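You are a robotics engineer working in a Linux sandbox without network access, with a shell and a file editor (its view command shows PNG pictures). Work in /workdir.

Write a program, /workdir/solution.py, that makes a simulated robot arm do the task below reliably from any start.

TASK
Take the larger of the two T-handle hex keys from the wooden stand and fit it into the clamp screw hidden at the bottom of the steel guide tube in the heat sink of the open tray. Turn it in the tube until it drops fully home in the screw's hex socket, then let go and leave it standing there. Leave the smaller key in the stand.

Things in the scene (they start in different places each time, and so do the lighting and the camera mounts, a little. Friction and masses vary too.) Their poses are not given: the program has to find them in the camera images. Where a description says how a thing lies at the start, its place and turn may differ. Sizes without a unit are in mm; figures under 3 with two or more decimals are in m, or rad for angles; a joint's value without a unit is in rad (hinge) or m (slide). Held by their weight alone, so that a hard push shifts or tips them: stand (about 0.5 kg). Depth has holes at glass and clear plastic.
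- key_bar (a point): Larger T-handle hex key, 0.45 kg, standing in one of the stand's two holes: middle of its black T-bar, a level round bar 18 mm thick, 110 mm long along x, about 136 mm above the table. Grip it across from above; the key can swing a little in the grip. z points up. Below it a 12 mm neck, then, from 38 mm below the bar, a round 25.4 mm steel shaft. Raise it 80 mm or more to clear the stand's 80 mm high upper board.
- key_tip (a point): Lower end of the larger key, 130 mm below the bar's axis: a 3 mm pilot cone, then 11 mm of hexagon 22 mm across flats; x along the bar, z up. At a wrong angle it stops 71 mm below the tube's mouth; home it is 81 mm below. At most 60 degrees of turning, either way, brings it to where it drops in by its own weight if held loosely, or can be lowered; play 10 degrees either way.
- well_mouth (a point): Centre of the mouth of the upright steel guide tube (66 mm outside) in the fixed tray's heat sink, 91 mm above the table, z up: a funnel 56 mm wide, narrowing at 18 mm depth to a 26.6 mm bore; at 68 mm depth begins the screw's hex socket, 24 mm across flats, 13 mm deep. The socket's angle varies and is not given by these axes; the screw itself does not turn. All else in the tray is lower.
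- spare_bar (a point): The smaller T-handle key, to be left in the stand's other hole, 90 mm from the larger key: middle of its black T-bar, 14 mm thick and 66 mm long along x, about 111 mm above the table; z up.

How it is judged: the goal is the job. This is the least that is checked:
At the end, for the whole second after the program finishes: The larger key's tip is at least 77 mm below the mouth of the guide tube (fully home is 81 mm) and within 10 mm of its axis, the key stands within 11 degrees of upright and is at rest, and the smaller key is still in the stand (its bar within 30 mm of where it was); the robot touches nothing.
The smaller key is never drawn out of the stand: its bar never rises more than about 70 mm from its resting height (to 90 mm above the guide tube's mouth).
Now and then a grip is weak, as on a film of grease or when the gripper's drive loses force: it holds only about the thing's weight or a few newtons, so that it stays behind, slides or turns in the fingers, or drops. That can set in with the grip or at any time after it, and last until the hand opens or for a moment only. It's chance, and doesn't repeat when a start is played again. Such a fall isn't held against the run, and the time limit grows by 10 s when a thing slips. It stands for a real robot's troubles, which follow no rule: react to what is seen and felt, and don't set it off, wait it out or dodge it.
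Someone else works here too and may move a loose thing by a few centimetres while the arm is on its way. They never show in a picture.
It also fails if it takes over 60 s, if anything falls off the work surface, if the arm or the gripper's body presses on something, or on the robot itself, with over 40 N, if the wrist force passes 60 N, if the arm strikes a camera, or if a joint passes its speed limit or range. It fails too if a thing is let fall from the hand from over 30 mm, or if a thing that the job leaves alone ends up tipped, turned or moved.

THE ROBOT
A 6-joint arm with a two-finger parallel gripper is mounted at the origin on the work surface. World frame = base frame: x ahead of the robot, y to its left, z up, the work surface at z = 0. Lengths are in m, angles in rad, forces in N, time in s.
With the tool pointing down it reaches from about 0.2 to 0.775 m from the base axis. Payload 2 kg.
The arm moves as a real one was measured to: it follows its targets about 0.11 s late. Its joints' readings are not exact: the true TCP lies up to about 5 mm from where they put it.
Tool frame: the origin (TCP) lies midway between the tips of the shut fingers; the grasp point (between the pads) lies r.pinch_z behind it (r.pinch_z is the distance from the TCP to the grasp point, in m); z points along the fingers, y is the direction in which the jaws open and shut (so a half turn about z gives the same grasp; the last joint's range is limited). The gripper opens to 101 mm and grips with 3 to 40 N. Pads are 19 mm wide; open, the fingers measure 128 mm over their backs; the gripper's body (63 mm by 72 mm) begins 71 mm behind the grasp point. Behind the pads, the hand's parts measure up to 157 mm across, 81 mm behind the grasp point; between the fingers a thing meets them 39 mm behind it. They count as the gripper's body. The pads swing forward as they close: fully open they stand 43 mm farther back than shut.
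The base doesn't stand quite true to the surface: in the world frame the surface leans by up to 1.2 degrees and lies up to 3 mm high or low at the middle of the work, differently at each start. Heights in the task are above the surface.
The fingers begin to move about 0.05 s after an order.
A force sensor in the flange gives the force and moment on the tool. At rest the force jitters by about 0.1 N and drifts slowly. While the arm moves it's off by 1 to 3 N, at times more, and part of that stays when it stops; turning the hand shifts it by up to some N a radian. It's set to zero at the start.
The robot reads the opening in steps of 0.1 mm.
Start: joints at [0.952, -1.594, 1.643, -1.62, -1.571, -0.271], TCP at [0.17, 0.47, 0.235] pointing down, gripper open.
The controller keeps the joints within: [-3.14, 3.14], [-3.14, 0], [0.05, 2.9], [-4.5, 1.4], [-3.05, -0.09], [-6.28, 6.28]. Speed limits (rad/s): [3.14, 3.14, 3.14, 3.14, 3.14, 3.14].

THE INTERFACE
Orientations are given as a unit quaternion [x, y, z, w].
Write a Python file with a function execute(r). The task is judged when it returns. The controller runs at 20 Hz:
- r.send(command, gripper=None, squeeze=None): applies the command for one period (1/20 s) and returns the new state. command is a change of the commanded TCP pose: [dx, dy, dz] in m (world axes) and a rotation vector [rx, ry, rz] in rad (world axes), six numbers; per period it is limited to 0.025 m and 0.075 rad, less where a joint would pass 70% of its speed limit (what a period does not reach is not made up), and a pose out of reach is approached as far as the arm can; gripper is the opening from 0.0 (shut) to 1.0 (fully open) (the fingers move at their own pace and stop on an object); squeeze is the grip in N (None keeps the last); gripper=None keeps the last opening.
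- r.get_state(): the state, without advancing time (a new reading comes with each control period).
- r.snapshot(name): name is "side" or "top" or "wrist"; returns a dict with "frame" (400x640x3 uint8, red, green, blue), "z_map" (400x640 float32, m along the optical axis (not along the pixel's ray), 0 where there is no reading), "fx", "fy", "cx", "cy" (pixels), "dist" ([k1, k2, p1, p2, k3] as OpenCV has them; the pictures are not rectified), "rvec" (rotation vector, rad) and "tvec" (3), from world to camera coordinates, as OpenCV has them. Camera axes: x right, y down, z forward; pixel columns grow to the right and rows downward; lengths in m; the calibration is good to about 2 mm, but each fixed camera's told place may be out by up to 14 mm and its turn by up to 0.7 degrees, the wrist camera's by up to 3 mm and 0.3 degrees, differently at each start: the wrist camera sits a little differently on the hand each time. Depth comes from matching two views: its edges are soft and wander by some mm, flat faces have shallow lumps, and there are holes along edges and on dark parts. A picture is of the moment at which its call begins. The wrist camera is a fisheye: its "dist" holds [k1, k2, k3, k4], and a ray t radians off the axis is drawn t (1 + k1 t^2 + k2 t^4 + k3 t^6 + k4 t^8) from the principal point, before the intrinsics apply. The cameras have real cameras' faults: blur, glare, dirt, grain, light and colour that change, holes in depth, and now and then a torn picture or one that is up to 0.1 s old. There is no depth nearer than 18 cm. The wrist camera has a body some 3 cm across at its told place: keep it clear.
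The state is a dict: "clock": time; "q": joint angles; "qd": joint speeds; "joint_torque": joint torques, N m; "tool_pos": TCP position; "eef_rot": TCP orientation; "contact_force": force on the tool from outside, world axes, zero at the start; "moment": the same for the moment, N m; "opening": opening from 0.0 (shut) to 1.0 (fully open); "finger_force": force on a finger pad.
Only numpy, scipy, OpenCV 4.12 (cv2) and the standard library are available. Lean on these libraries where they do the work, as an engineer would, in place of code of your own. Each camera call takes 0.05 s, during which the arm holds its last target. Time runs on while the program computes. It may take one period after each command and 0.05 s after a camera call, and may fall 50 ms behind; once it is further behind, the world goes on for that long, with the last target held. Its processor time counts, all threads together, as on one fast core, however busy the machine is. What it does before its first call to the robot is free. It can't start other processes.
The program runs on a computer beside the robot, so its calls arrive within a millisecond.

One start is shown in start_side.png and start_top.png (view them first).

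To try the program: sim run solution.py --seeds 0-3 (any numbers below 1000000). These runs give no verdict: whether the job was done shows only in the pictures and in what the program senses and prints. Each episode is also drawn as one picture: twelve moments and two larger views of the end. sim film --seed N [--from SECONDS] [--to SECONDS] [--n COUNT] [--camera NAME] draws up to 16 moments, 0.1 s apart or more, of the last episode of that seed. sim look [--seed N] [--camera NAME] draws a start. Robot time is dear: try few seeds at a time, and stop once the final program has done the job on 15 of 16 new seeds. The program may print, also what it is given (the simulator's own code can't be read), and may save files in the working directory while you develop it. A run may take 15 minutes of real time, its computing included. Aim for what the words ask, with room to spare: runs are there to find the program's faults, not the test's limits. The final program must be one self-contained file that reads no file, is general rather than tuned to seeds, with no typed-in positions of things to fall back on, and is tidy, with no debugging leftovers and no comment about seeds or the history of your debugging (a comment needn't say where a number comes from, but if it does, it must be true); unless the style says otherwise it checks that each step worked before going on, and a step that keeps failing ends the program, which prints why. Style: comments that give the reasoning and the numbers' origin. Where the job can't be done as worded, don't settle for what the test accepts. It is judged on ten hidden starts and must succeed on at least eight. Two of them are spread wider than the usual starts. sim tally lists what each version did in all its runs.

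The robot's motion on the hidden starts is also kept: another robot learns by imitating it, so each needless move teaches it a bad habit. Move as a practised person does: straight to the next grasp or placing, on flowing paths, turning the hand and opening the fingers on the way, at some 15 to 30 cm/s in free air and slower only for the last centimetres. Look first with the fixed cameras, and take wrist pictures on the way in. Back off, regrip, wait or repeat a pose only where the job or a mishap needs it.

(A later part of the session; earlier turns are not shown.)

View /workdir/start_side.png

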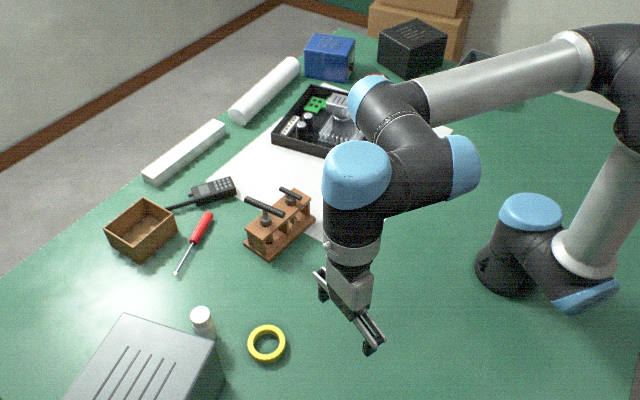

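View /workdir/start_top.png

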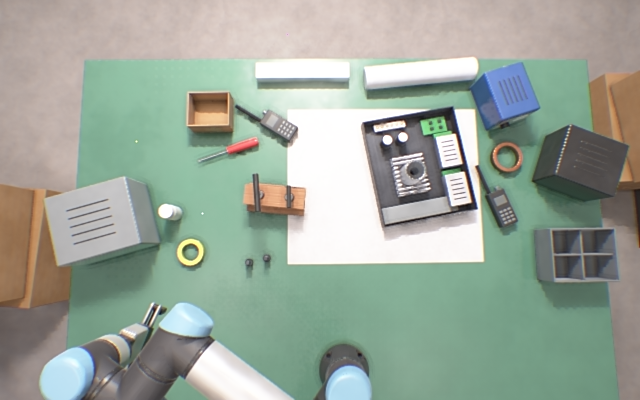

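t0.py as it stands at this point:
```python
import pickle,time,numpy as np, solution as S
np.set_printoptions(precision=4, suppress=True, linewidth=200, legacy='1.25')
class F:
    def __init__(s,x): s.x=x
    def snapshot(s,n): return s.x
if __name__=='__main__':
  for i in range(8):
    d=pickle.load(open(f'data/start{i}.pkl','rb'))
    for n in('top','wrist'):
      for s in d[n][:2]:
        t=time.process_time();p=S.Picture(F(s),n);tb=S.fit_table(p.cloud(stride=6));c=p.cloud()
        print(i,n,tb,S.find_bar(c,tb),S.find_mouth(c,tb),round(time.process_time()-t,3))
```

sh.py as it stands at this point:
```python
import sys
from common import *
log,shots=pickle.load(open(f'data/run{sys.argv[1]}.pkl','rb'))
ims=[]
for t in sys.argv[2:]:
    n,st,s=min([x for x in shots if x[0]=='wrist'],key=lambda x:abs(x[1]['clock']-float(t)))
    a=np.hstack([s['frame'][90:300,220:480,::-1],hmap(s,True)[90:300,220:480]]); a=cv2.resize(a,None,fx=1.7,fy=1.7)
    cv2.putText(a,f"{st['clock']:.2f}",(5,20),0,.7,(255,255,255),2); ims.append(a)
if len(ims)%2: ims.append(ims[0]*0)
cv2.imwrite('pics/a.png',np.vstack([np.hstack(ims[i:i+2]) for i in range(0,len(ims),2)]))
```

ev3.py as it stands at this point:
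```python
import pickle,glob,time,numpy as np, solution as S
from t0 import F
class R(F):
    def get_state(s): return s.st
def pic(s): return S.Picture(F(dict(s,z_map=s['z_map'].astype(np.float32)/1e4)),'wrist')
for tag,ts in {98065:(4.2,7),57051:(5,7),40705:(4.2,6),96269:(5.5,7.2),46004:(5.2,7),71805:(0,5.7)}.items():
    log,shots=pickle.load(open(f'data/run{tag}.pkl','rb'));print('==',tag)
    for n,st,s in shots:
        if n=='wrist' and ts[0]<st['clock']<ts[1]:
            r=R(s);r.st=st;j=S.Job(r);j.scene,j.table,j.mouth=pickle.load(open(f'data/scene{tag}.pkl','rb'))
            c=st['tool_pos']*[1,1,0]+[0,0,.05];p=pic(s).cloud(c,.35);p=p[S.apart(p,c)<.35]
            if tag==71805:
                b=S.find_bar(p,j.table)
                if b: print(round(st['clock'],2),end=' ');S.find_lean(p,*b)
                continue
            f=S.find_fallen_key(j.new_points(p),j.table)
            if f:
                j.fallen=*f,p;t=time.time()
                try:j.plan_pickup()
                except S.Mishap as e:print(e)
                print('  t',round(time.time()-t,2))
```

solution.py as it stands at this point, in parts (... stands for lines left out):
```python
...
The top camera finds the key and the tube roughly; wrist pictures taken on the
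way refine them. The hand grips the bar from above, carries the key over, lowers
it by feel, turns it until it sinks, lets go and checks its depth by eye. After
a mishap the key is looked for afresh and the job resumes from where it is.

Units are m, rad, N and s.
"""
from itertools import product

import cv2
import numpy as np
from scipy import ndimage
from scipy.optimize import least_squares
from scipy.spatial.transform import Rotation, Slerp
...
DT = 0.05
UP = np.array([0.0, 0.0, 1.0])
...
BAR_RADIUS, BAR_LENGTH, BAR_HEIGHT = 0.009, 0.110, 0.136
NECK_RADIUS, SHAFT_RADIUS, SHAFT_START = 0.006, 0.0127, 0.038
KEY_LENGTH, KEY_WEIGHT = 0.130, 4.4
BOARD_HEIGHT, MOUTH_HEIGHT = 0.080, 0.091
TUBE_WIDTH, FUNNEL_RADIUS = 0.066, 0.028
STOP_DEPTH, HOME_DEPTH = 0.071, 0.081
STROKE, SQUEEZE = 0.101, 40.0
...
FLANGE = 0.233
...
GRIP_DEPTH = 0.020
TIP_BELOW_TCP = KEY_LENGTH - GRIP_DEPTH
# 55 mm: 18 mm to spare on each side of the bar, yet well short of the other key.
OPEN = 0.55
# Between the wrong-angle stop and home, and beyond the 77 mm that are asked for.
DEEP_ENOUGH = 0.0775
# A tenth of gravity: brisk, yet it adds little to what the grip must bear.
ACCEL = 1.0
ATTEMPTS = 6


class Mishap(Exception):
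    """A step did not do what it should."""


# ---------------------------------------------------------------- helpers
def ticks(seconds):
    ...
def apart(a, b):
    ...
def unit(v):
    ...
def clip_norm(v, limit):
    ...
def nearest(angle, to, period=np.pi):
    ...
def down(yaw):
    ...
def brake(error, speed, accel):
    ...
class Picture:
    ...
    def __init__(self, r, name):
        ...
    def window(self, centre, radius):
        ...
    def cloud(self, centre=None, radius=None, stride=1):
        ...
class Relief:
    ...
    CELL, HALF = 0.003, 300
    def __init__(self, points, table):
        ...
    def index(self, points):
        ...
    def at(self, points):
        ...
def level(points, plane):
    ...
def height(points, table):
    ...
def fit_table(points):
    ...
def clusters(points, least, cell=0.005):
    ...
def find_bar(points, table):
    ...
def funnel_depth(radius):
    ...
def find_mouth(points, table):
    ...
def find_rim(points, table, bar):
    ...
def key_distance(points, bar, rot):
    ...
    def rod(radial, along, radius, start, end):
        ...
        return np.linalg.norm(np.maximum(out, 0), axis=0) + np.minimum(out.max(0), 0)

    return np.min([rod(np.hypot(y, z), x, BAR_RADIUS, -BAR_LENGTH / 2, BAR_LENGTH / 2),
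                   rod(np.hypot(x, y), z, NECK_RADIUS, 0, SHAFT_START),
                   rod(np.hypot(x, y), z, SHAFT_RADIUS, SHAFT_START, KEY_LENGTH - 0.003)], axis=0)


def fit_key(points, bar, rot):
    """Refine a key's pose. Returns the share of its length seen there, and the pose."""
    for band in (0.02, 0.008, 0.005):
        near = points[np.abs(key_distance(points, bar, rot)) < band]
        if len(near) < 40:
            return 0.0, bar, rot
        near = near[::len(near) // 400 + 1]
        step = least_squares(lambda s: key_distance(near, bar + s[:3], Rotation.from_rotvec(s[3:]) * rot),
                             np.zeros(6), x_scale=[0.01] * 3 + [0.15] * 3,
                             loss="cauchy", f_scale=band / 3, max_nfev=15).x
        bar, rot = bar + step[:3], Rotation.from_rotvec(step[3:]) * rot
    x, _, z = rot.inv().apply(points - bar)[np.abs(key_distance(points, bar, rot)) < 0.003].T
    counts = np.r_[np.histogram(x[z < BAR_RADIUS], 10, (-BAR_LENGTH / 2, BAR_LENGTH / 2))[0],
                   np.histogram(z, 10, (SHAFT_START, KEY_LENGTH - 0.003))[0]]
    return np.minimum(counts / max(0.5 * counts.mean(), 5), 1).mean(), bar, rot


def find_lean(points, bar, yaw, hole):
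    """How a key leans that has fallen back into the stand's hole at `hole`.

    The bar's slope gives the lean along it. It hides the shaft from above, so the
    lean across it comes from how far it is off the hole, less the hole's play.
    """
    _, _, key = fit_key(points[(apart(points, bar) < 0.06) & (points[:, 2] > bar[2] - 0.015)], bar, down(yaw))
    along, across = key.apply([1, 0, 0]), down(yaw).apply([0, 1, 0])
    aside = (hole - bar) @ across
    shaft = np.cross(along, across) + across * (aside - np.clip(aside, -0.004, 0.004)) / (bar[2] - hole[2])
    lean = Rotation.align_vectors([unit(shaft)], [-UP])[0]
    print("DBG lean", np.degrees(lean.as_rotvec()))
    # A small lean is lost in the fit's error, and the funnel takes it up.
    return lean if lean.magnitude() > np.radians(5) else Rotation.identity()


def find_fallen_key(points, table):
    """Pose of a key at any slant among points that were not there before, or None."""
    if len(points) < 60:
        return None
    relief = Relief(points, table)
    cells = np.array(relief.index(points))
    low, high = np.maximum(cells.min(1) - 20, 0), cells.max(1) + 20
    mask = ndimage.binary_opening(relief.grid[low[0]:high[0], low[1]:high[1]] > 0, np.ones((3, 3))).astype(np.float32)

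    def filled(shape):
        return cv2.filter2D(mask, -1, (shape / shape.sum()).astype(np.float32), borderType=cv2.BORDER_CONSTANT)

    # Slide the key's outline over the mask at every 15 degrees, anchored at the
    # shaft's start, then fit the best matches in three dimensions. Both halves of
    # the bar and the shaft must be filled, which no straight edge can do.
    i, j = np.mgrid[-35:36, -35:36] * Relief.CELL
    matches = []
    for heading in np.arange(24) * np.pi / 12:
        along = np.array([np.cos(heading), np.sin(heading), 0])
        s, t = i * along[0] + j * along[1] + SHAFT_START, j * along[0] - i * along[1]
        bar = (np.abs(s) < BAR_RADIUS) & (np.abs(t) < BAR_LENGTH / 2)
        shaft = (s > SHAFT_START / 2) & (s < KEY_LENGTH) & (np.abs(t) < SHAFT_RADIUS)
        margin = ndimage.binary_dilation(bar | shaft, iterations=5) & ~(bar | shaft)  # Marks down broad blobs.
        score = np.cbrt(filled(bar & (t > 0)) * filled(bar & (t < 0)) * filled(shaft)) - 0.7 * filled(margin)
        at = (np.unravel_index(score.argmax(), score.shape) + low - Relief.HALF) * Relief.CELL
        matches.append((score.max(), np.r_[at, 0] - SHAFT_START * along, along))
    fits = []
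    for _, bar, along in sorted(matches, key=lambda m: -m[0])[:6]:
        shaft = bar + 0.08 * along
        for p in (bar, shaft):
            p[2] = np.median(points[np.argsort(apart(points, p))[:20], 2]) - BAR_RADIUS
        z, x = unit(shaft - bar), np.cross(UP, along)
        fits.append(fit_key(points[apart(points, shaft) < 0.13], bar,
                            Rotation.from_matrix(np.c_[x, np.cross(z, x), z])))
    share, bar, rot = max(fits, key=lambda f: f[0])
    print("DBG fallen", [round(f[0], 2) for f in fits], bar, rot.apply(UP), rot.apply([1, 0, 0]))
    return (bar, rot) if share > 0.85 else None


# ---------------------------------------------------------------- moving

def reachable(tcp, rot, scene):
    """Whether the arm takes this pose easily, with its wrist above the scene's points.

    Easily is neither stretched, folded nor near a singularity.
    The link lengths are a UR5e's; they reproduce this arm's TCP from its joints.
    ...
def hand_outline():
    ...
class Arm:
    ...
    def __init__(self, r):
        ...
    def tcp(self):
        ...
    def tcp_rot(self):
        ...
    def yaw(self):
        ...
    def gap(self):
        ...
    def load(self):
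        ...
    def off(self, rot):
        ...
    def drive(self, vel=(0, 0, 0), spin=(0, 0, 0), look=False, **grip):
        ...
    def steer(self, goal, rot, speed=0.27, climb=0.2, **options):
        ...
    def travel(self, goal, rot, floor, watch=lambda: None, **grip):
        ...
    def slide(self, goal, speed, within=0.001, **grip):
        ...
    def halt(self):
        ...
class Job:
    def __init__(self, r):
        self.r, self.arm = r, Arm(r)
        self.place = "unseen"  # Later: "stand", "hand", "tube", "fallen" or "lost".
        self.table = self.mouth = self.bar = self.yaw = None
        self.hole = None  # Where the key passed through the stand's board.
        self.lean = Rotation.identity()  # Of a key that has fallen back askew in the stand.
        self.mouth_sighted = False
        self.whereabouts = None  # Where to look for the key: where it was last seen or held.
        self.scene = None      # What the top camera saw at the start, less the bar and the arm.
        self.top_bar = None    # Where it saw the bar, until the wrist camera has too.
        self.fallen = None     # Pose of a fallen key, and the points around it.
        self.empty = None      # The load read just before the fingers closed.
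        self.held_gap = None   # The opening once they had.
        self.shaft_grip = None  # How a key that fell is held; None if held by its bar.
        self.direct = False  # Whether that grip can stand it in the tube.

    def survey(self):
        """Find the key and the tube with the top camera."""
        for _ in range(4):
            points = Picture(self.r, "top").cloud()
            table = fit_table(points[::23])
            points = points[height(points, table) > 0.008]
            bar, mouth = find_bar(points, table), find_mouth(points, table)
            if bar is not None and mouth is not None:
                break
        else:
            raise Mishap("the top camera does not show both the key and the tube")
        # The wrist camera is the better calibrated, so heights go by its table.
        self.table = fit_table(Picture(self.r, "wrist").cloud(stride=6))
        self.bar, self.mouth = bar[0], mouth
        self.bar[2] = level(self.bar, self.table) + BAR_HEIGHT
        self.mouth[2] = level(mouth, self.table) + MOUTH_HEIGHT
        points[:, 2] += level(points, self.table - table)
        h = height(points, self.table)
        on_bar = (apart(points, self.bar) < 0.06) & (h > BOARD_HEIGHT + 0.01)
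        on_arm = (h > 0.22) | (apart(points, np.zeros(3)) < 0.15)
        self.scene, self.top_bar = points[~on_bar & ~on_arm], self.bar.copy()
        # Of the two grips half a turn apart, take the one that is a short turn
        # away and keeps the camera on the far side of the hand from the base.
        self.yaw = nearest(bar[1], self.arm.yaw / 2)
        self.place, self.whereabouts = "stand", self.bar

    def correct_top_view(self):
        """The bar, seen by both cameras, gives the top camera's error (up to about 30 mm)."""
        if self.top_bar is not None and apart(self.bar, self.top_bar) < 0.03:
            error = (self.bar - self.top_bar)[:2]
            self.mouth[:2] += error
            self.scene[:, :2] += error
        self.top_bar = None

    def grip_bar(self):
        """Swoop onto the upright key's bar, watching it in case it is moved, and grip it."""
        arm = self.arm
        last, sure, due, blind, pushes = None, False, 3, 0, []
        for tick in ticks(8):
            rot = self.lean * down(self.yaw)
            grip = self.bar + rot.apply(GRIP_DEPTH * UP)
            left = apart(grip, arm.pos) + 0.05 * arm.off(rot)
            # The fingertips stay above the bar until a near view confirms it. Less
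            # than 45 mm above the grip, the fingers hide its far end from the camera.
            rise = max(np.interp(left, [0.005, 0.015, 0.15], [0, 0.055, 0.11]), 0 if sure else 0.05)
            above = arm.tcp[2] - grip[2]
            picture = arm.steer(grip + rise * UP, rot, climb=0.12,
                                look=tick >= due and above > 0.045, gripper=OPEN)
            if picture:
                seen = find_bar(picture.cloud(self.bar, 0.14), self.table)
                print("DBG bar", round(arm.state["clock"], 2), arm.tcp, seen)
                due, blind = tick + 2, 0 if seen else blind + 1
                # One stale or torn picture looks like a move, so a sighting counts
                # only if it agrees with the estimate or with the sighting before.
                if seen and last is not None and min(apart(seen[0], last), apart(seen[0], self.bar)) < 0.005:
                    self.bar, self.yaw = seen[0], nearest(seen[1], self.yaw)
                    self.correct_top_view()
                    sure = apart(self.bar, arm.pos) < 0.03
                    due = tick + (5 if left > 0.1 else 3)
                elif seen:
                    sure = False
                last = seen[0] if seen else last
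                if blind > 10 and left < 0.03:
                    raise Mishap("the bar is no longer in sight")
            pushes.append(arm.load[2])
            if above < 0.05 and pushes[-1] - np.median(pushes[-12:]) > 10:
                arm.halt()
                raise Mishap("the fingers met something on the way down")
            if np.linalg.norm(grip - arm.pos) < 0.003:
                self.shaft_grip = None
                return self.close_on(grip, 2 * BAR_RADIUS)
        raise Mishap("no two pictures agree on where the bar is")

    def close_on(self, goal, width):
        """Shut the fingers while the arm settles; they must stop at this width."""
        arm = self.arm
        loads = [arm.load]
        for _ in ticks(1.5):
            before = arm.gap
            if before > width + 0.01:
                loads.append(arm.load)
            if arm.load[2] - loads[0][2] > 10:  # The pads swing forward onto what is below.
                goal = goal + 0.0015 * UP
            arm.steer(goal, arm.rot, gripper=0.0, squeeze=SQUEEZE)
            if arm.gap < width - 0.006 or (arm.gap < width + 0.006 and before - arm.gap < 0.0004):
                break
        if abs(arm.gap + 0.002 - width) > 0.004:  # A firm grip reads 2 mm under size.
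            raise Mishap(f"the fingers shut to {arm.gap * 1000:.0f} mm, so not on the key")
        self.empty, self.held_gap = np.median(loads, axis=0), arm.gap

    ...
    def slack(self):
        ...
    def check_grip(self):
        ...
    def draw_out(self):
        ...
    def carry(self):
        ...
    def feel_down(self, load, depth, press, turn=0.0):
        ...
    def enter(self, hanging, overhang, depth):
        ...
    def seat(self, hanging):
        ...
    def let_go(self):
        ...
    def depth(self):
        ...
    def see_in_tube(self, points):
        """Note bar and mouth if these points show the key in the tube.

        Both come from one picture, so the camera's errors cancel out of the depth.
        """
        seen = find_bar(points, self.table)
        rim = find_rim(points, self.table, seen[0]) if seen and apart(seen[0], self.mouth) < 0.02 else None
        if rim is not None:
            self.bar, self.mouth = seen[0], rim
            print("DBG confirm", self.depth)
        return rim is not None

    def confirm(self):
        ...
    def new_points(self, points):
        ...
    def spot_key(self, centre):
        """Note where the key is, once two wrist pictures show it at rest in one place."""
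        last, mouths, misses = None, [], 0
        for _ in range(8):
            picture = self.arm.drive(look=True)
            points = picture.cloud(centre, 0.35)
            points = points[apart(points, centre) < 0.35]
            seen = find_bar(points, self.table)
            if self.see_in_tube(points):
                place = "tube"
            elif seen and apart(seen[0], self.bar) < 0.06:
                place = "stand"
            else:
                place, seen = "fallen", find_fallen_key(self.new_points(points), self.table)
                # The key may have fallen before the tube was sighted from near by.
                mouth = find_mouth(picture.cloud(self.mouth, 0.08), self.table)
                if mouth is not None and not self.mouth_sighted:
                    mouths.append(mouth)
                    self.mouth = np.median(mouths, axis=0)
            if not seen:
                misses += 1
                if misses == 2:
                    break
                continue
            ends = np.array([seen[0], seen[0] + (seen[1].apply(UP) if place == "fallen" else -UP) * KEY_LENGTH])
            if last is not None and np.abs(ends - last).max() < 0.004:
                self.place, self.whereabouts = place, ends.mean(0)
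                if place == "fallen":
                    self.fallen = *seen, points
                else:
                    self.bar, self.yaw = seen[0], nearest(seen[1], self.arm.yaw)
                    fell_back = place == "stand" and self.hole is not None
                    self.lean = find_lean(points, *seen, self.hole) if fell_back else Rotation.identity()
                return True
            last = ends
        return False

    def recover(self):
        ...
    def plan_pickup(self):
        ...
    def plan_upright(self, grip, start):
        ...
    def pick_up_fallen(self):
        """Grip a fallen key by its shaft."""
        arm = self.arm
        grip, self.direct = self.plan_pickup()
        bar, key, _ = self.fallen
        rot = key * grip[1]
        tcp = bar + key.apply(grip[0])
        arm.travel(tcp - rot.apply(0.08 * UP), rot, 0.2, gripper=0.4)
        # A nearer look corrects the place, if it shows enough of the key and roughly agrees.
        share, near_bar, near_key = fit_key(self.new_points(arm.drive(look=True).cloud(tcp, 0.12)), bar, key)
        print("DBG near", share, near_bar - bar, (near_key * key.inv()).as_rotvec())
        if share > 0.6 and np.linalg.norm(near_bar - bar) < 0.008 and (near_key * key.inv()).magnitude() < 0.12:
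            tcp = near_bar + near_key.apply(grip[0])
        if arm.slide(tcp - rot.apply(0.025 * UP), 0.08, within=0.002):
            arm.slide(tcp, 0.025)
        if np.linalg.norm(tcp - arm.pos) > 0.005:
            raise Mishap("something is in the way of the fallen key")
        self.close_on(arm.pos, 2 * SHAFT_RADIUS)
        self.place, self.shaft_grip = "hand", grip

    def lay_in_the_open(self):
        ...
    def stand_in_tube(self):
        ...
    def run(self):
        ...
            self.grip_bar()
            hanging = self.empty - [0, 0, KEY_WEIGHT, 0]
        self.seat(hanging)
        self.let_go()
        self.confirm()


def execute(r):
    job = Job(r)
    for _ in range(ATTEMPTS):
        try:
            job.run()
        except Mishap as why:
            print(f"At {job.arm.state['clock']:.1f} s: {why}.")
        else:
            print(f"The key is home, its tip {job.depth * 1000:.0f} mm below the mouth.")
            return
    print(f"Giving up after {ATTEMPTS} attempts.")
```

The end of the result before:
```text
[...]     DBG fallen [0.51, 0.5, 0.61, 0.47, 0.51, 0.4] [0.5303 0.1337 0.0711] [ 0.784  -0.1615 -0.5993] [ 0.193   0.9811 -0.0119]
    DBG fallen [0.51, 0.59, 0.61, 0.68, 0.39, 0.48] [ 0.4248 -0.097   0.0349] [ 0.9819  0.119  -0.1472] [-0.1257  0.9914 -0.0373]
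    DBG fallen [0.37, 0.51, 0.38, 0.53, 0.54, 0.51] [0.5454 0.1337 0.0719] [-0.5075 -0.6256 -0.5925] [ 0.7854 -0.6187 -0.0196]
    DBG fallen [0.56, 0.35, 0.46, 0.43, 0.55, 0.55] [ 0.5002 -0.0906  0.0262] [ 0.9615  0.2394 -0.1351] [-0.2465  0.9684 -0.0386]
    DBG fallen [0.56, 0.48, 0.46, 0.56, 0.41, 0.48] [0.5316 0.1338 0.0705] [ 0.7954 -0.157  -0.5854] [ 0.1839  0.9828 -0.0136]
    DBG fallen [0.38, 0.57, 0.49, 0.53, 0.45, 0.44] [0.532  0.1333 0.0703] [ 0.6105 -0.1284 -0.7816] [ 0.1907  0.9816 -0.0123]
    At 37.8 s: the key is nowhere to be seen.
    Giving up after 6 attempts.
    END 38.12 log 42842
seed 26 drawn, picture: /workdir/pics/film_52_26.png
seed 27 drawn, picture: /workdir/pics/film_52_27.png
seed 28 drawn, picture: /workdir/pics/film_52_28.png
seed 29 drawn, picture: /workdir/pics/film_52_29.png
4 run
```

```bash
cd /workdir; sed -n '/^seed 29: ran/,/slipped/p' o2.txt | cut -c1-140; sim film --seed 26 --from 8.6 --to 10.2 --n 9 --camera wrist; cat > v3.py <<'E'
import pickle,numpy as np,cv2, solution as S
from t0 import F
def pic(s,n): return S.Picture(F(dict(s,z_map=s['z_map'].astype(np.float32)/1e4)),n)
log,shots=pickle.load(open('data/run42842.pkl','rb'))
p=pic(shots[0][2],'top').cloud();tb=S.fit_table(p[::23]);print(S.find_bar(p,tb),S.find_mouth(p,tb))
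im=[cv2.imdecode(shots[i][2]['frame'],1)[...,::-1] for i in (0,1,2,3,17,19)];print([shots[i][1]['clock'] for i in (0,1,2,3,17,19)])
p=pic(shots[1][2],'wrist').cloud();print(S.find_bar(p,S.fit_table(p)))
cv2.imwrite('pics/a.png',np.vstack([np.hstack(im[i:i+2]) for i in (0,2,4)]))
E
python3 v3.py
```

View /workdir/pics/a.png

```bash
cd /workdir; cp $(ls -t pics/part* | head -1) pics/b.png
```

View /workdir/pics/b.png

```text
seed 29: ran (39.53 s, 13.58 s of it while the program computed)
  peaks (forces smoothed over 0.04 s; joint_speed as a share of its limit): {'wrist_N': 5.63, 'joint_speed': 0.23}
  printed:
    FAULT frac 0.55
    DBG bar 0.3 [0.177  0.4642 0.2324] (array([0.5569, 0.1229, 0.1323]), 2.8383522316980625)
    DBG bar 0.45 [0.1961 0.4468 0.2265] (array([0.5602, 0.1225, 0.132 ]), 2.830507928983287)
    DBG bar 0.75 [0.2555 0.3936 0.2222] (array([0.5544, 0.1211, 0.1324]), 2.8450211554715232)
    DBG bar 0.9 [0.2849 0.3675 0.2221] (array([0.5587, 0.1189, 0.1327]), 2.821261054680235)
    DBG bar 1.2 [0.3459 0.3126 0.2227] (array([0.555 , 0.1201, 0.1327]), 2.814039496712444)
    DBG bar 1.5 [0.4056 0.2579 0.2228] (array([0.5541, 0.1189, 0.1331]), 2.8132555593822373)
    DBG bar 1.8 [0.4649 0.203  0.2203] (array([0.5533, 0.1194, 0.1334]), 2.8199646517468886)
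    DBG bar 2.1 [0.5192 0.1518 0.195 ] (array([0.5536, 0.1187, 0.1338]), 2.8165624072614355)
    DBG bar 2.3 [0.543  0.1291 0.1764] (array([0.5535, 0.118 , 0.1341]), 2.8134503956164933)
    DBG bar 2.5 [0.5528 0.1191 0.1536] (array([0.5544, 0.1176, 0.1341]), 2.8161113674684337)
    DBG mouth 4.45 [0.5612 0.0033 0.2481] [ 0.5717 -0.1755  0.097 ] [ 0.565  -0.1782  0.0937]
    DBG mouth 4.65 [ 0.5639 -0.0499  0.2479] [ 0.5684 -0.1769  0.0937] [ 0.5645 -0.1778  0.094 ]
    DBG mouth 4.85 [ 0.5653 -0.1034  0.2437] [ 0.565  -0.1778  0.0937] [ 0.5639 -0.1776  0.0938]
    At 5.0 s: the key slipped out of the fingers.
picture: /workdir/pics/part_1_26.png
(array([0.5546, 0.1188, 0.1242]), 2.823809887625628) [ 0.5661 -0.1791  0.0834]
[0.0, 0.05, 0.3, 0.45, 7.325, 9.0917]
(array([0.5598, 0.1229, 0.1323]), 2.821563495018067)
```

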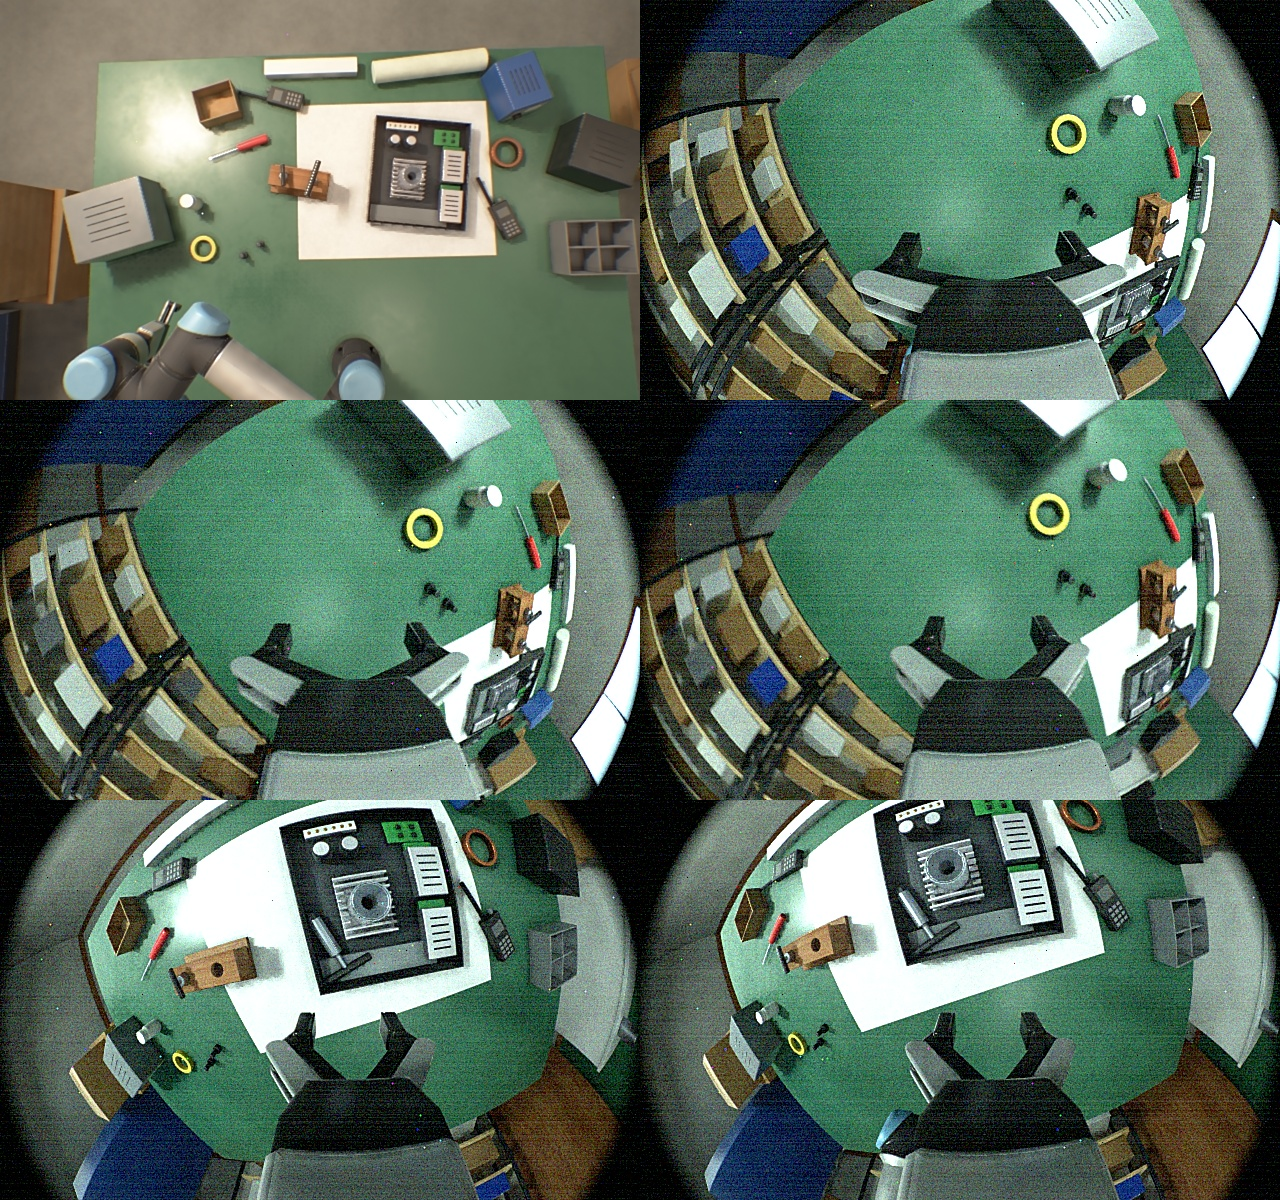

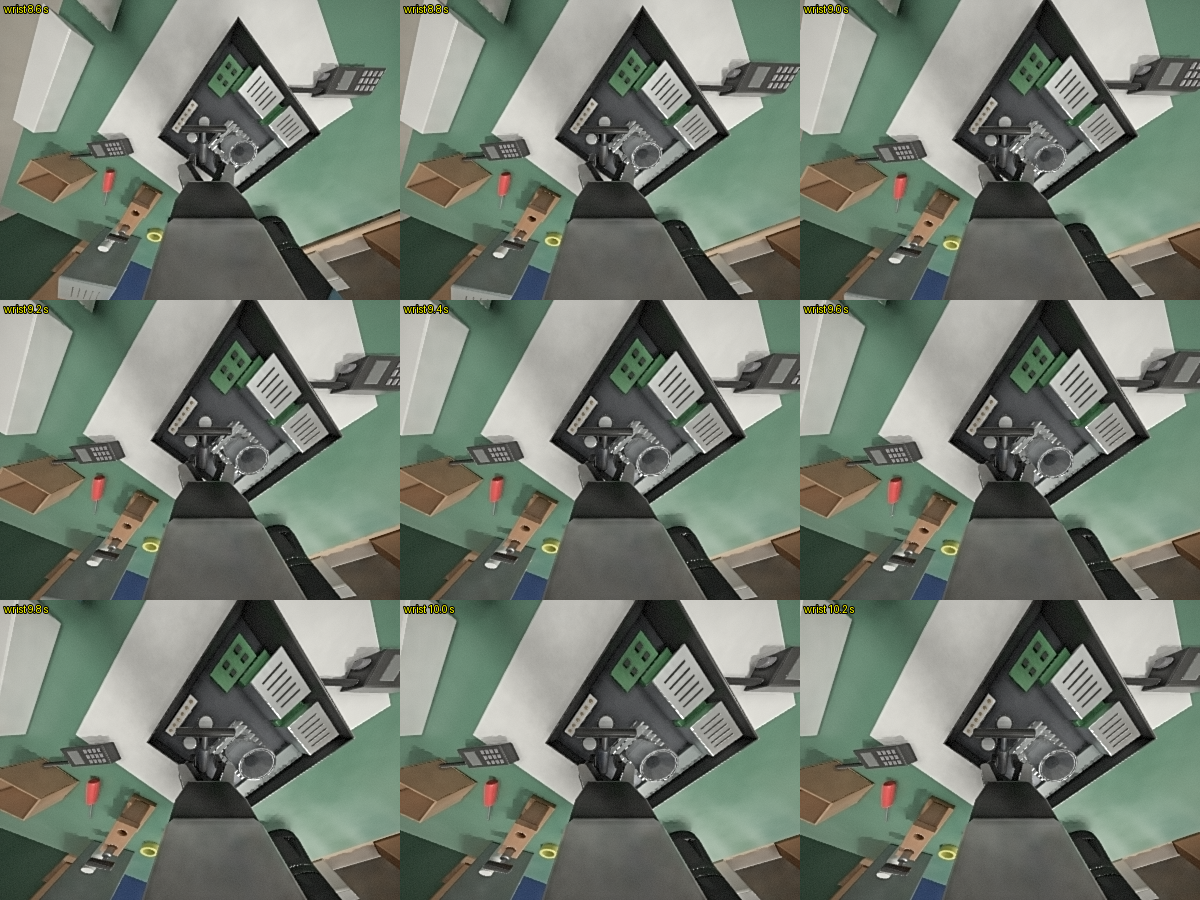

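```bash
cd /workdir; python3 - <<'E'
s=open('solution.py').read()
def rep(a,b):
    global s
    assert s.count(a)==1,(s.count(a),a)
    s=s.replace(a,b)
def between(a,b,new):
    global s
    i=s.index(a); j=s.index(b,i); s=s[:i]+new+s[j:]
between("def find_fallen_key","    low, high = np.maximum(cells",'''def find_fallen_key(points, new, table):
    """Pose of a fallen key, or None; `new` are the points that were not there before."""
    if len(new) < 60:
        return None
    relief = Relief(new, table)
    cells = np.array(relief.index(new))
''')
rep("    mask = ndimage.binary_opening(relief.grid[low[0]:high[0], low[1]:high[1]] > 0, np.ones((3, 3))).astype(np.float32)\n","    mask = relief.grid[low[0]:high[0], low[1]:high[1]] > 0\n    mask = ndimage.binary_opening(mask, np.ones((3, 3))).astype(np.float32)\n")
rep("np.median(points[np.argsort(apart(points, p))[:20], 2])","np.median(new[np.argsort(apart(new, p))[:20], 2])")
between("        fits.append(fit_key(points[apart(points, shaft)","# ---------------------------------------------------------------- moving",'''        fits.append(fit_key(new[apart(new, shaft) < 0.13], bar, Rotation.from_matrix(np.c_[x, np.cross(z, x), z])))
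    # Parts lying close over other things do not count as new, so ask for most of
    # the key among the new points and for nearly all of it among all points.
    for share, bar, rot in sorted(fits, key=lambda f: -f[0]):
        whole = share_seen(points[apart(points, bar) < 0.15], bar, rot)
        if share > 0.55 and whole > 0.88:
            print("DBG fallen", round(share, 2), round(whole, 2), bar, rot.apply(UP))
            return bar, rot
    print("DBG none", [(round(f[0], 2), round(share_seen(points, *f[1:]), 2)) for f in fits])
    return None


''')
between("    x, _, z = rot.inv().apply(points - bar)[","def find_lean",'''    return share_seen(points, bar, rot), bar, rot


''')
rep("def fit_key(",'''def share_seen(points, bar, rot):
    """The share of a key's bar and shaft along which points lie on its surface."""
    x, _, z = rot.inv().apply(points - bar)[np.abs(key_distance(points, bar, rot)) < 0.003].T
    counts = np.r_[np.histogram(x[z < BAR_RADIUS], 10, (-BAR_LENGTH / 2, BAR_LENGTH / 2))[0],
                   np.histogram(z, 10, (SHAFT_START, KEY_LENGTH - 0.003))[0]]
    return np.minimum(counts / max(0.5 * counts.mean(), 5), 1).mean()


def fit_key(''')
between("        on_bar = (apart","        # Of the two grips",'''        on_key = (apart(points, self.bar) < 0.06) & (h > BOARD_HEIGHT)
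        points[on_key, 2] -= h[on_key] - BOARD_HEIGHT
        on_arm = (h > 0.22) | (apart(points, np.zeros(3)) < 0.15)
        self.scene, self.top_bar = points[~on_arm], self.bar.copy()
''')
between("    def correct_top_view","    def grip_bar",'''    def correct_top_view(self):
        """Take the top camera's error out of the tube's place, using the bar that both cameras see.

        That error is up to about 30 mm. Nearer views refine it by a few mm; a larger
        jump means that the stand was moved, which says nothing about the camera.
        """
        if apart(self.bar, self.top_bar) < self.top_doubt:
            error = (self.bar - self.top_bar)[:2]
            self.mouth[:2] += error
            self.scene[:, :2] += error
        self.top_bar, self.top_doubt = self.bar, min(self.top_doubt, 0.008)

''')
rep("self.shaft_grip = None\n                return","self.shaft_grip, self.top_doubt = None, 0.0\n                return")
between("    def close_on","        if abs(arm.gap + 0.002",'''    def close_on(self, goal, width, pace=1.0):
        """Shut the fingers, no faster than `pace`, while the arm settles on `goal`.

        They must stop at this width. The hand gives way if they push on something,
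        as they may when they swing forward.
        """
        arm = self.arm
        loads, force, order = [arm.load], np.array(arm.state["contact_force"]), arm.gap
        for _ in ticks(2):
            before, order = arm.gap, max(order - pace * DT, 0)
            if before > width + 0.01:
                loads.append(arm.load)
            push = arm.state["contact_force"] - force
            goal = goal + clip_norm(0.0001 * (push - clip_norm(push, 8)), 0.002)
            arm.steer(goal, arm.rot, gripper=order / STROKE, squeeze=SQUEEZE)
            if arm.gap < width - 0.006 or (order == 0 and arm.gap < width + 0.006 and before - arm.gap < 0.0004):
                break
''')
between("        self.place = \"unseen\"","    def survey",'''        self.place = "unseen"            # Of the key; later "stand", "hand", "tube", "fallen" or "lost".
        self.table = None                # The surface's plane.
        self.mouth = None                # Centre of the tube's mouth,
        self.mouth_sighted = False       # and whether the wrist camera has seen it from near by.
        self.bar = self.yaw = None       # The standing key's bar, as last seen.
        self.scene = None                # What the top camera saw at the start, less the key and the arm.
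        self.top_bar = None              # Where that view puts the bar,
        self.top_doubt = 0.03            # and how wrong it may still be.
        self.empty = None                # The load read just before the fingers closed.
        self.held_gap = None             # The opening once they had.
        # Needed only after a mishap:
        self.whereabouts = None          # Where the key was last seen or held.
        self.hole = None                 # Where it passed through the stand's board.
        self.lean = Rotation.identity()  # Its lean, if it fell back askew.
        self.fallen = None               # Its pose if it fell over, and the points around it.
        self.shaft_grip = None           # How it is then held; None if by the bar.
        self.direct = False              # Whether that grip can stand it in the tube.

''')
rep("ATTEMPTS = 6\n","# The program ends when one mishap has happened this often.\nTRIES = 3\n")
s=s[:s.index("def execute")]+'''def execute(r):
    job, mishaps = Job(r), Counter()
    while True:
        try:
            job.run()
        except Mishap as why:
            print(f"At {job.arm.state['clock']:.1f} s: {why}.")
            mishaps[str(why)] += 1
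            if mishaps[str(why)] == TRIES:
                print(f"Giving up, as that has happened {TRIES} times.")
                return
        else:
            print(f"The key is home, its tip {job.depth * 1000:.0f} mm below the mouth.")
            return
'''
rep('f"the fingers shut to {arm.gap * 1000:.0f} mm, so not on the key"','"the fingers did not shut on the key"')
rep("from itertools","from collections import Counter\nfrom itertools")
s=s.replace("find_fallen_key(self.new_points(points), self.table)","find_fallen_key(points, self.new_points(points), self.table)")
open('solution.py','w').write(s)
E
sed -i 's/^for tag,ts in .*/for tag,ts in {42842:(5.2,12),39595:(3.6,7),71805:(4,7)}.items():/; s/if tag==71805/if 0/; s/find_fallen_key(j/find_fallen_key(p,j/' ev3.py; python3 ev3.py
```

```text
== 42842
DBG none [(0.66, 0.79), (0.64, 0.64), (0.6, 0.64), (0.65, 0.65), (0.63, 0.63), (0.51, 0.52)]
DBG none [(0.73, 0.71), (0.53, 0.69), (0.73, 0.72), (0.53, 0.7), (0.46, 0.68), (0.42, 0.49)]
DBG none [(0.53, 0.87), (0.59, 0.71), (0.57, 0.77), (0.57, 0.86), (0.45, 0.7), (0.5, 0.87)]
DBG none [(0.59, 0.79), (0.51, 0.74), (0.55, 0.7), (0.49, 0.94), (0.45, 0.66), (0.57, 0.69)]
DBG none [(0.54, 0.88), (0.42, 0.72), (0.5, 0.81), (0.41, 0.8), (0.49, 0.82), (0.49, 0.6)]
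DBG none [(0.52, 0.82), (0.52, 0.83), (0.37, 0.73), (0.42, 0.79), (0.53, 0.84), (0.45, 0.91)]
DBG none [(0.4, 0.66), (0.53, 0.77), (0.44, 0.78), (0.45, 0.65), (0.57, 0.65), (0.45, 0.63)]
DBG none [(0.54, 0.67), (0.48, 0.78), (0.58, 0.65), (0.47, 0.68), (0.41, 0.74), (0.43, 0.62)]
== 39595
DBG none [(0.25, 0.62), (0.25, 0.62), (0.37, 0.65), (0.34, 0.65), (0.2, 0.36), (0.25, 0.62)]
DBG none [(0.25, 0.6), (0.33, 0.6), (0.31, 0.62), (0.31, 0.63), (0.31, 0.62), (0.3, 0.62)]
DBG fallen 0.9 1.0 [0.3635 0.3566 0.0136] [-0.2237 -0.9746 -0.0069]
DBG plan 28 False 1.8576508344427927 [-0.0005 -0.0072  0.0534] [-0.0931 -0.4058 -0.9092]
  t 0.03
DBG fallen 0.9 1.0 [0.364 0.357 0.014] [-0.2292 -0.9733 -0.0112]
DBG plan 28 False 1.8617756258670732 [-0.0005 -0.0072  0.0534] [-0.0946 -0.4015 -0.911 ]
  t 0.03
== 71805
DBG fallen 0.77 0.97 [0.5969 0.4374 0.0106] [ 0.2673 -0.9567  0.1153]
there is no clear grip on the fallen key
  t 0.03
DBG fallen 0.75 0.89 [0.5095 0.5207 0.0192] [ 0.5767 -0.8105 -0.1027]
DBG plan 18 True 1.1766053870978999 [-0.003  -0.0074  0.074 ] [-0.0596  0.0837 -0.9947]
  t 0.03
DBG fallen 0.73 0.92 [0.5085 0.5168 0.019 ] [ 0.6223 -0.7773 -0.0926]
DBG plan 20 True 1.1194609748138804 [-0.0042 -0.0068  0.074 ] [-0.0579  0.0723 -0.9957]
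  t 0.03
```

```bash
cd /workdir; sed -i 's/share > 0.55 and whole > 0.88/share > 0.65 and whole > 0.94/' solution.py; cat > v3.py <<'E'
import pickle,numpy as np,cv2, solution as S
from t0 import F
class R(F):
    def get_state(s): return s.st
def pic(s,n): return S.Picture(F(dict(s,z_map=s['z_map'].astype(np.float32)/1e4)),n)
log,shots=pickle.load(open('data/run42842.pkl','rb'))
n,st,s=shots[17];r=R(s);r.st=st;j=S.Job(r);j.scene,j.table,j.mouth=pickle.load(open(f'data/scene42842.pkl','rb'))
j.scene[:,:2]-=[.0058,.0049]
p=pic(s,n).cloud();p=p[(p[:,1]<0.05)&(S.apart(p,j.mouth)<.3)];new=j.new_points(p)
S.find_fallen_key(p,new,j.table)
im=[cv2.applyColorMap(np.clip(S.Relief(q,j.table).grid[420:540,200:320]*3000,0,255).astype(np.uint8),cv2.COLORMAP_TURBO) for q in (j.scene,p,new)]
cv2.imwrite('pics/a.png',cv2.resize(np.hstack(im),None,fx=4,fy=4,interpolation=0))
E
python3 v3.py
```

View /workdir/pics/a.png

```text
DBG none [(0.47, 0.85), (0.48, 0.86), (0.4, 0.71), (0.46, 0.8), (0.4, 0.49), (0.54, 0.86)]
```

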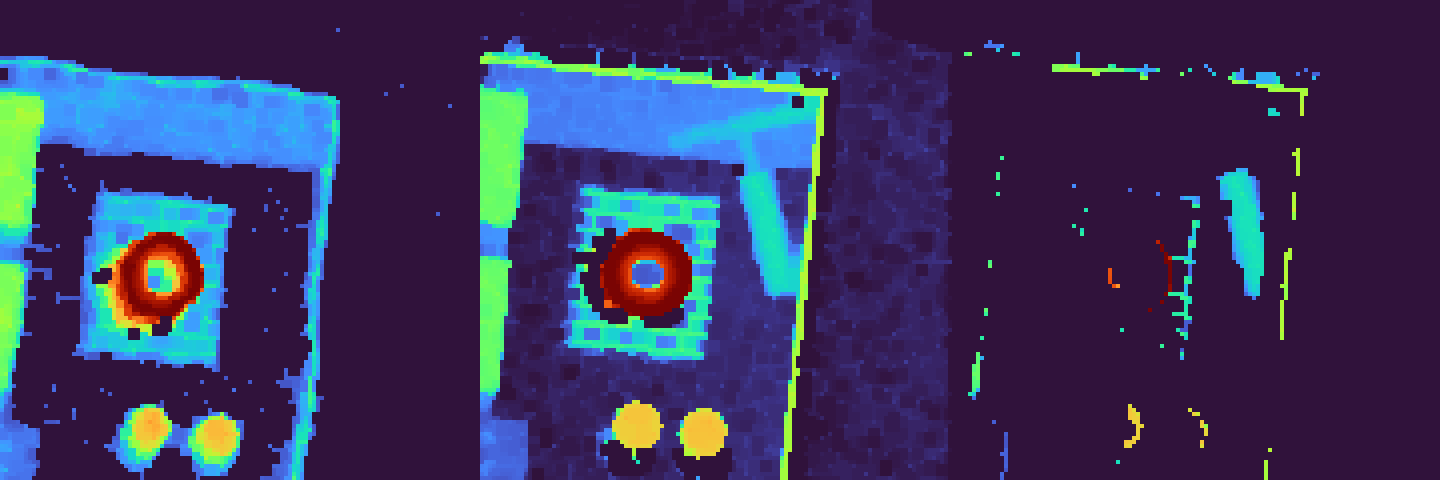

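```bash
cd /workdir; sed -i 's/width, pace=1.0/width, pace=np.inf/; s/self.close_on(arm.pos, 2 \* SHAFT_RADIUS)/self.close_on(arm.pos, 2 * SHAFT_RADIUS, pace=0.04)/' solution.py
cat > spoof.py <<'E'

def _snap(s,n):
    st=s.r.get_state(); x=dict(s.r.snapshot(n)); s.shots.append((n,st,x))
    s.moved=getattr(s,'moved',False) or st['tool_pos'][2]<0.185
    if not s.moved: x=dict(x,tvec=x['tvec']-cv2.Rodrigues(x['rvec'])[0]@np.array([0.022,-0.025,0]))
    return x
_Rec.snapshot=_snap
E
rm data/run* data/scene*; cat solution.py wrap.py spoof.py > devs.py; sim run devs.py --seeds 30-31 | cut -c1-130; (cat solution.py wrap.py fault.py; echo "FRACS=[-0.03,-0.05,-0.06]") > devf.py; sim run devf.py --seeds 32-35 >o2.txt;  (cat solution.py wrap.py fault.py; echo "FRACS=[0.72]") > devf.py; sim run devf.py --seeds 26 >>o2.txt; grep -v -e "DBG bar" -e "DBG mouth" -e printed -e "DBG confirm" o2.txt | cut -c1-130
```

```text
seed 30: ran (11.7 s)
  peaks (forces smoothed over 0.04 s; joint_speed as a share of its limit): {'wrist_N': 9.67, 'joint_speed': 0.23}
  printed:
    DBG bar 0.3 [0.1763 0.4639 0.2317] (array([0.4612, 0.1789, 0.1264]), 2.9792092986738306)
    DBG bar 0.45 [0.1935 0.4454 0.2236] (array([0.4576, 0.178 , 0.1269]), 2.9756007987669144)
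    DBG bar 0.75 [0.2489 0.3883 0.217 ] (array([0.4577, 0.1751, 0.1276]), 2.961610082359663)
    DBG bar 1.05 [0.3057 0.3307 0.2176] (array([0.4575, 0.1753, 0.1282]), 2.9654023616048066)
    DBG bar 1.35 [0.3624 0.2729 0.2181] (array([0.4568, 0.1753, 0.1286]), 2.9692933390120864)
    DBG bar 1.65 [0.4163 0.2176 0.1982] (array([0.4565, 0.1758, 0.1287]), 2.9648000038871034)
    DBG bar 1.85 [0.4423 0.1906 0.1778] (array([0.4352, 0.2004, 0.129 ]), 2.976720560617367)
    DBG bar 2.0 [0.4528 0.1795 0.1644] (array([0.4372, 0.2001, 0.1291]), 2.9736587834034043)
    DBG bar 2.2 [0.4552 0.1774 0.1588] (array([0.4395, 0.1995, 0.1293]), 2.9939062713551756)
    DBG bar 2.4 [0.4453 0.1916 0.1645] (array([0.4354, 0.2006, 0.1291]), 2.965967558271934)
    DBG bar 2.6 [0.4365 0.202  0.153 ] (array([0.4357, 0.2005, 0.1291]), 2.964569510649464)
    DBG mouth 5.3 [ 0.5881 -0.0768  0.2417] [ 0.6707 -0.2273  0.0901] [ 0.6512 -0.2033  0.0889]
    DBG mouth 5.5 [ 0.6134 -0.1236  0.2411] [ 0.6609 -0.2153  0.0889] [ 0.6503 -0.2038  0.0893]
    DBG rest 8.1 0.06983036178398233
    DBG home 9.35 0.07924454407056084 0.325 [-0.7608  1.1106 14.7096  0.0565] [-0.0001  0.0002  0.03  ]
    DBG confirm 0.08057263892529398
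    The key is home, its tip 81 mm below the mouth.
    END 10.4 log 19435
seed 31: ran (12.1 s)
  peaks (forces smoothed over 0.04 s; joint_speed as a share of its limit): {'wrist_N': 10.94, 'joint_speed': 0.2}
  printed:
    DBG bar 0.3 [0.1783 0.4657 0.2334] (array([0.6033, 0.2215, 0.1353]), -2.8233273667281065)
    DBG bar 0.45 [0.2013 0.4531 0.2302] (array([0.6005, 0.2238, 0.1369]), -2.829471232816017)
    DBG bar 0.75 [0.2709 0.4138 0.2271] (array([0.6027, 0.2212, 0.1368]), -2.8516958481951353)
    DBG bar 1.05 [0.341  0.3733 0.2269] (array([0.6003, 0.2203, 0.1364]), -2.843670090178881)
    DBG bar 1.35 [0.4109 0.3324 0.2264] (array([0.6009, 0.2192, 0.1363]), -2.844262342197797)
    DBG bar 1.65 [0.4806 0.2912 0.2255] (array([0.6009, 0.2191, 0.1365]), -2.84325548602058)
    DBG bar 1.95 [0.5471 0.2514 0.2043] (array([0.6013, 0.2193, 0.1366]), -2.8276251573753557)
    DBG bar 2.15 [0.5809 0.2312 0.1857] (array([0.6017, 0.2193, 0.1368]), -2.839664493663049)
    DBG bar 2.35 [0.5986 0.2211 0.1667] (array([0.586 , 0.2444, 0.1364]), -2.7706899475056153)
    DBG bar 2.9 [0.6019 0.2193 0.1648] None
    DBG bar 3.05 [0.6018 0.2193 0.1668] (array([0.5883, 0.2454, 0.1368]), -2.7713220137177315)
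    DBG bar 3.25 [0.5997 0.2231 0.169 ] (array([0.586 , 0.245 , 0.1368]), -2.774573129214098)
    DBG bar 3.45 [0.5899 0.2415 0.1731] (array([0.58  , 0.2447, 0.1368]), -2.8383096067130027)
    DBG bar 3.6 [0.5843 0.2487 0.1657] (array([0.581 , 0.2453, 0.1369]), -2.847600951487608)
    DBG mouth 6.2 [0.6086 0.0104 0.2527] [ 0.6292 -0.1652  0.0964] [ 0.6167 -0.1413  0.0899]
    DBG mouth 6.4 [ 0.6142 -0.0425  0.252 ] [ 0.6229 -0.1533  0.0899] [ 0.6161 -0.1411  0.0894]
    DBG mouth 6.6 [ 0.6168 -0.0929  0.2415] [ 0.6167 -0.1413  0.0899] [ 0.6158 -0.1408  0.0894]
    DBG rest 9.75 0.08030039409894987
    DBG home 9.75 0.08030039409894987 0.0 [-1.6299  2.8122 15.489  -0.0221] [0.0007 0.0031 0.029 ]
    DBG confirm 0.08095815721107627
    The key is home, its tip 81 mm below the mouth.
    END 10.8 log 56595
seed 30 drawn, picture: /workdir/pics/film_54_30.png
seed 31 drawn, picture: /workdir/pics/film_54_31.png
2 run
seed 32: ran (14.0 s)
  peaks (forces smoothed over 0.04 s; joint_speed as a share of its limit): {'wrist_N': 15.05, 'joint_speed': 0.21}
    FAULT frac -0.03
    At 3.4 s: the key slipped out of the fingers.
    DBG lean [ 0.0141 -0.0948  0.    ]
    DBG rest 10.2 0.07119319145325792
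    DBG home 11.65 0.0805588686799975 0.4250000000000001 [-1.1041  2.2345 19.6568 -0.0011] [0.0012 0.0014 0.0289]
    The key is home, its tip 81 mm below the mouth.
    END 12.7 log 73634
seed 33: ran (13.55 s)
  peaks (forces smoothed over 0.04 s; joint_speed as a share of its limit): {'wrist_N': 7.3, 'joint_speed': 0.22}
    FAULT frac -0.03
    At 3.5 s: the key slipped out of the fingers.
    DBG lean [-0.2181  1.3274  0.    ]
    DBG rest 10.55 0.0741699135415256
    DBG home 11.2 0.07972868611332834 0.175 [ 0.3378  2.0532 13.1161 -0.0207] [0.0029 0.002  0.0296]
    The key is home, its tip 81 mm below the mouth.
    END 12.25 log 28927
seed 34: ran (13.8 s)
  peaks (forces smoothed over 0.04 s; joint_speed as a share of its limit): {'wrist_N': 12.83, 'joint_speed': 0.23}
    FAULT frac -0.03
    At 3.2 s: the key slipped out of the fingers.
    DBG lean [-0.3531  0.3223  0.    ]
    DBG rest 10.05 0.07042405696035507
    DBG home 11.45 0.07981817823502813 0.4250000000000001 [-1.5843  1.4448 18.0346  0.004 ] [0.0003 0.0017 0.0296]
    The key is home, its tip 81 mm below the mouth.
    END 12.5 log 70324
seed 35: ran (13.7 s)
  peaks (forces smoothed over 0.04 s; joint_speed as a share of its limit): {'wrist_N': 11.99, 'joint_speed': 0.22}
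    FAULT frac -0.05
    At 3.2 s: the key slipped out of the fingers.
    DBG lean [-0.0056  0.5269  0.    ]
    DBG rest 11.35 0.07956670251353812
    DBG home 11.35 0.07956670251353812 0.0 [-0.1464  1.1624 16.4452  0.0145] [0.0005 0.0001 0.0296]
    The key is home, its tip 81 mm below the mouth.
    END 12.4 log 1387
seed 32 drawn, picture: /workdir/pics/film_58_32.png
seed 33 drawn, picture: /workdir/pics/film_58_33.png
seed 34 drawn, picture: /workdir/pics/film_58_34.png
seed 35 drawn, picture: /workdir/pics/film_58_35.png
4 run
seed 26: ran (18.84 s, 0.69 s of it while the program computed)
  peaks (forces smoothed over 0.04 s; joint_speed as a share of its limit): {'wrist_N': 5.62, 'joint_speed': 0.68}
    FAULT frac 0.72
    At 5.0 s: the key slipped out of the fingers.
    DBG fallen 0.95 1.0 [ 0.5629 -0.0922  0.0715] [-0.5743  0.6665 -0.4754]
    DBG fallen 0.95 1.0 [ 0.5657 -0.0908  0.0714] [-0.591   0.6521 -0.4748]
    DBG plan 64 False 1.307731587337897 [-0.0027 -0.0067  0.0534] [ 0.0392 -0.0432 -0.9983]
    DBG near 0.9056988138215576 [ 0.0007  0.0007 -0.0001] [-0.0056  0.0026 -0.0073]
    The key is home, its tip 81 mm below the mouth.
    END 17.54 log 46004
seed 26 drawn, picture: /workdir/pics/film_59_26.png
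1 run
```

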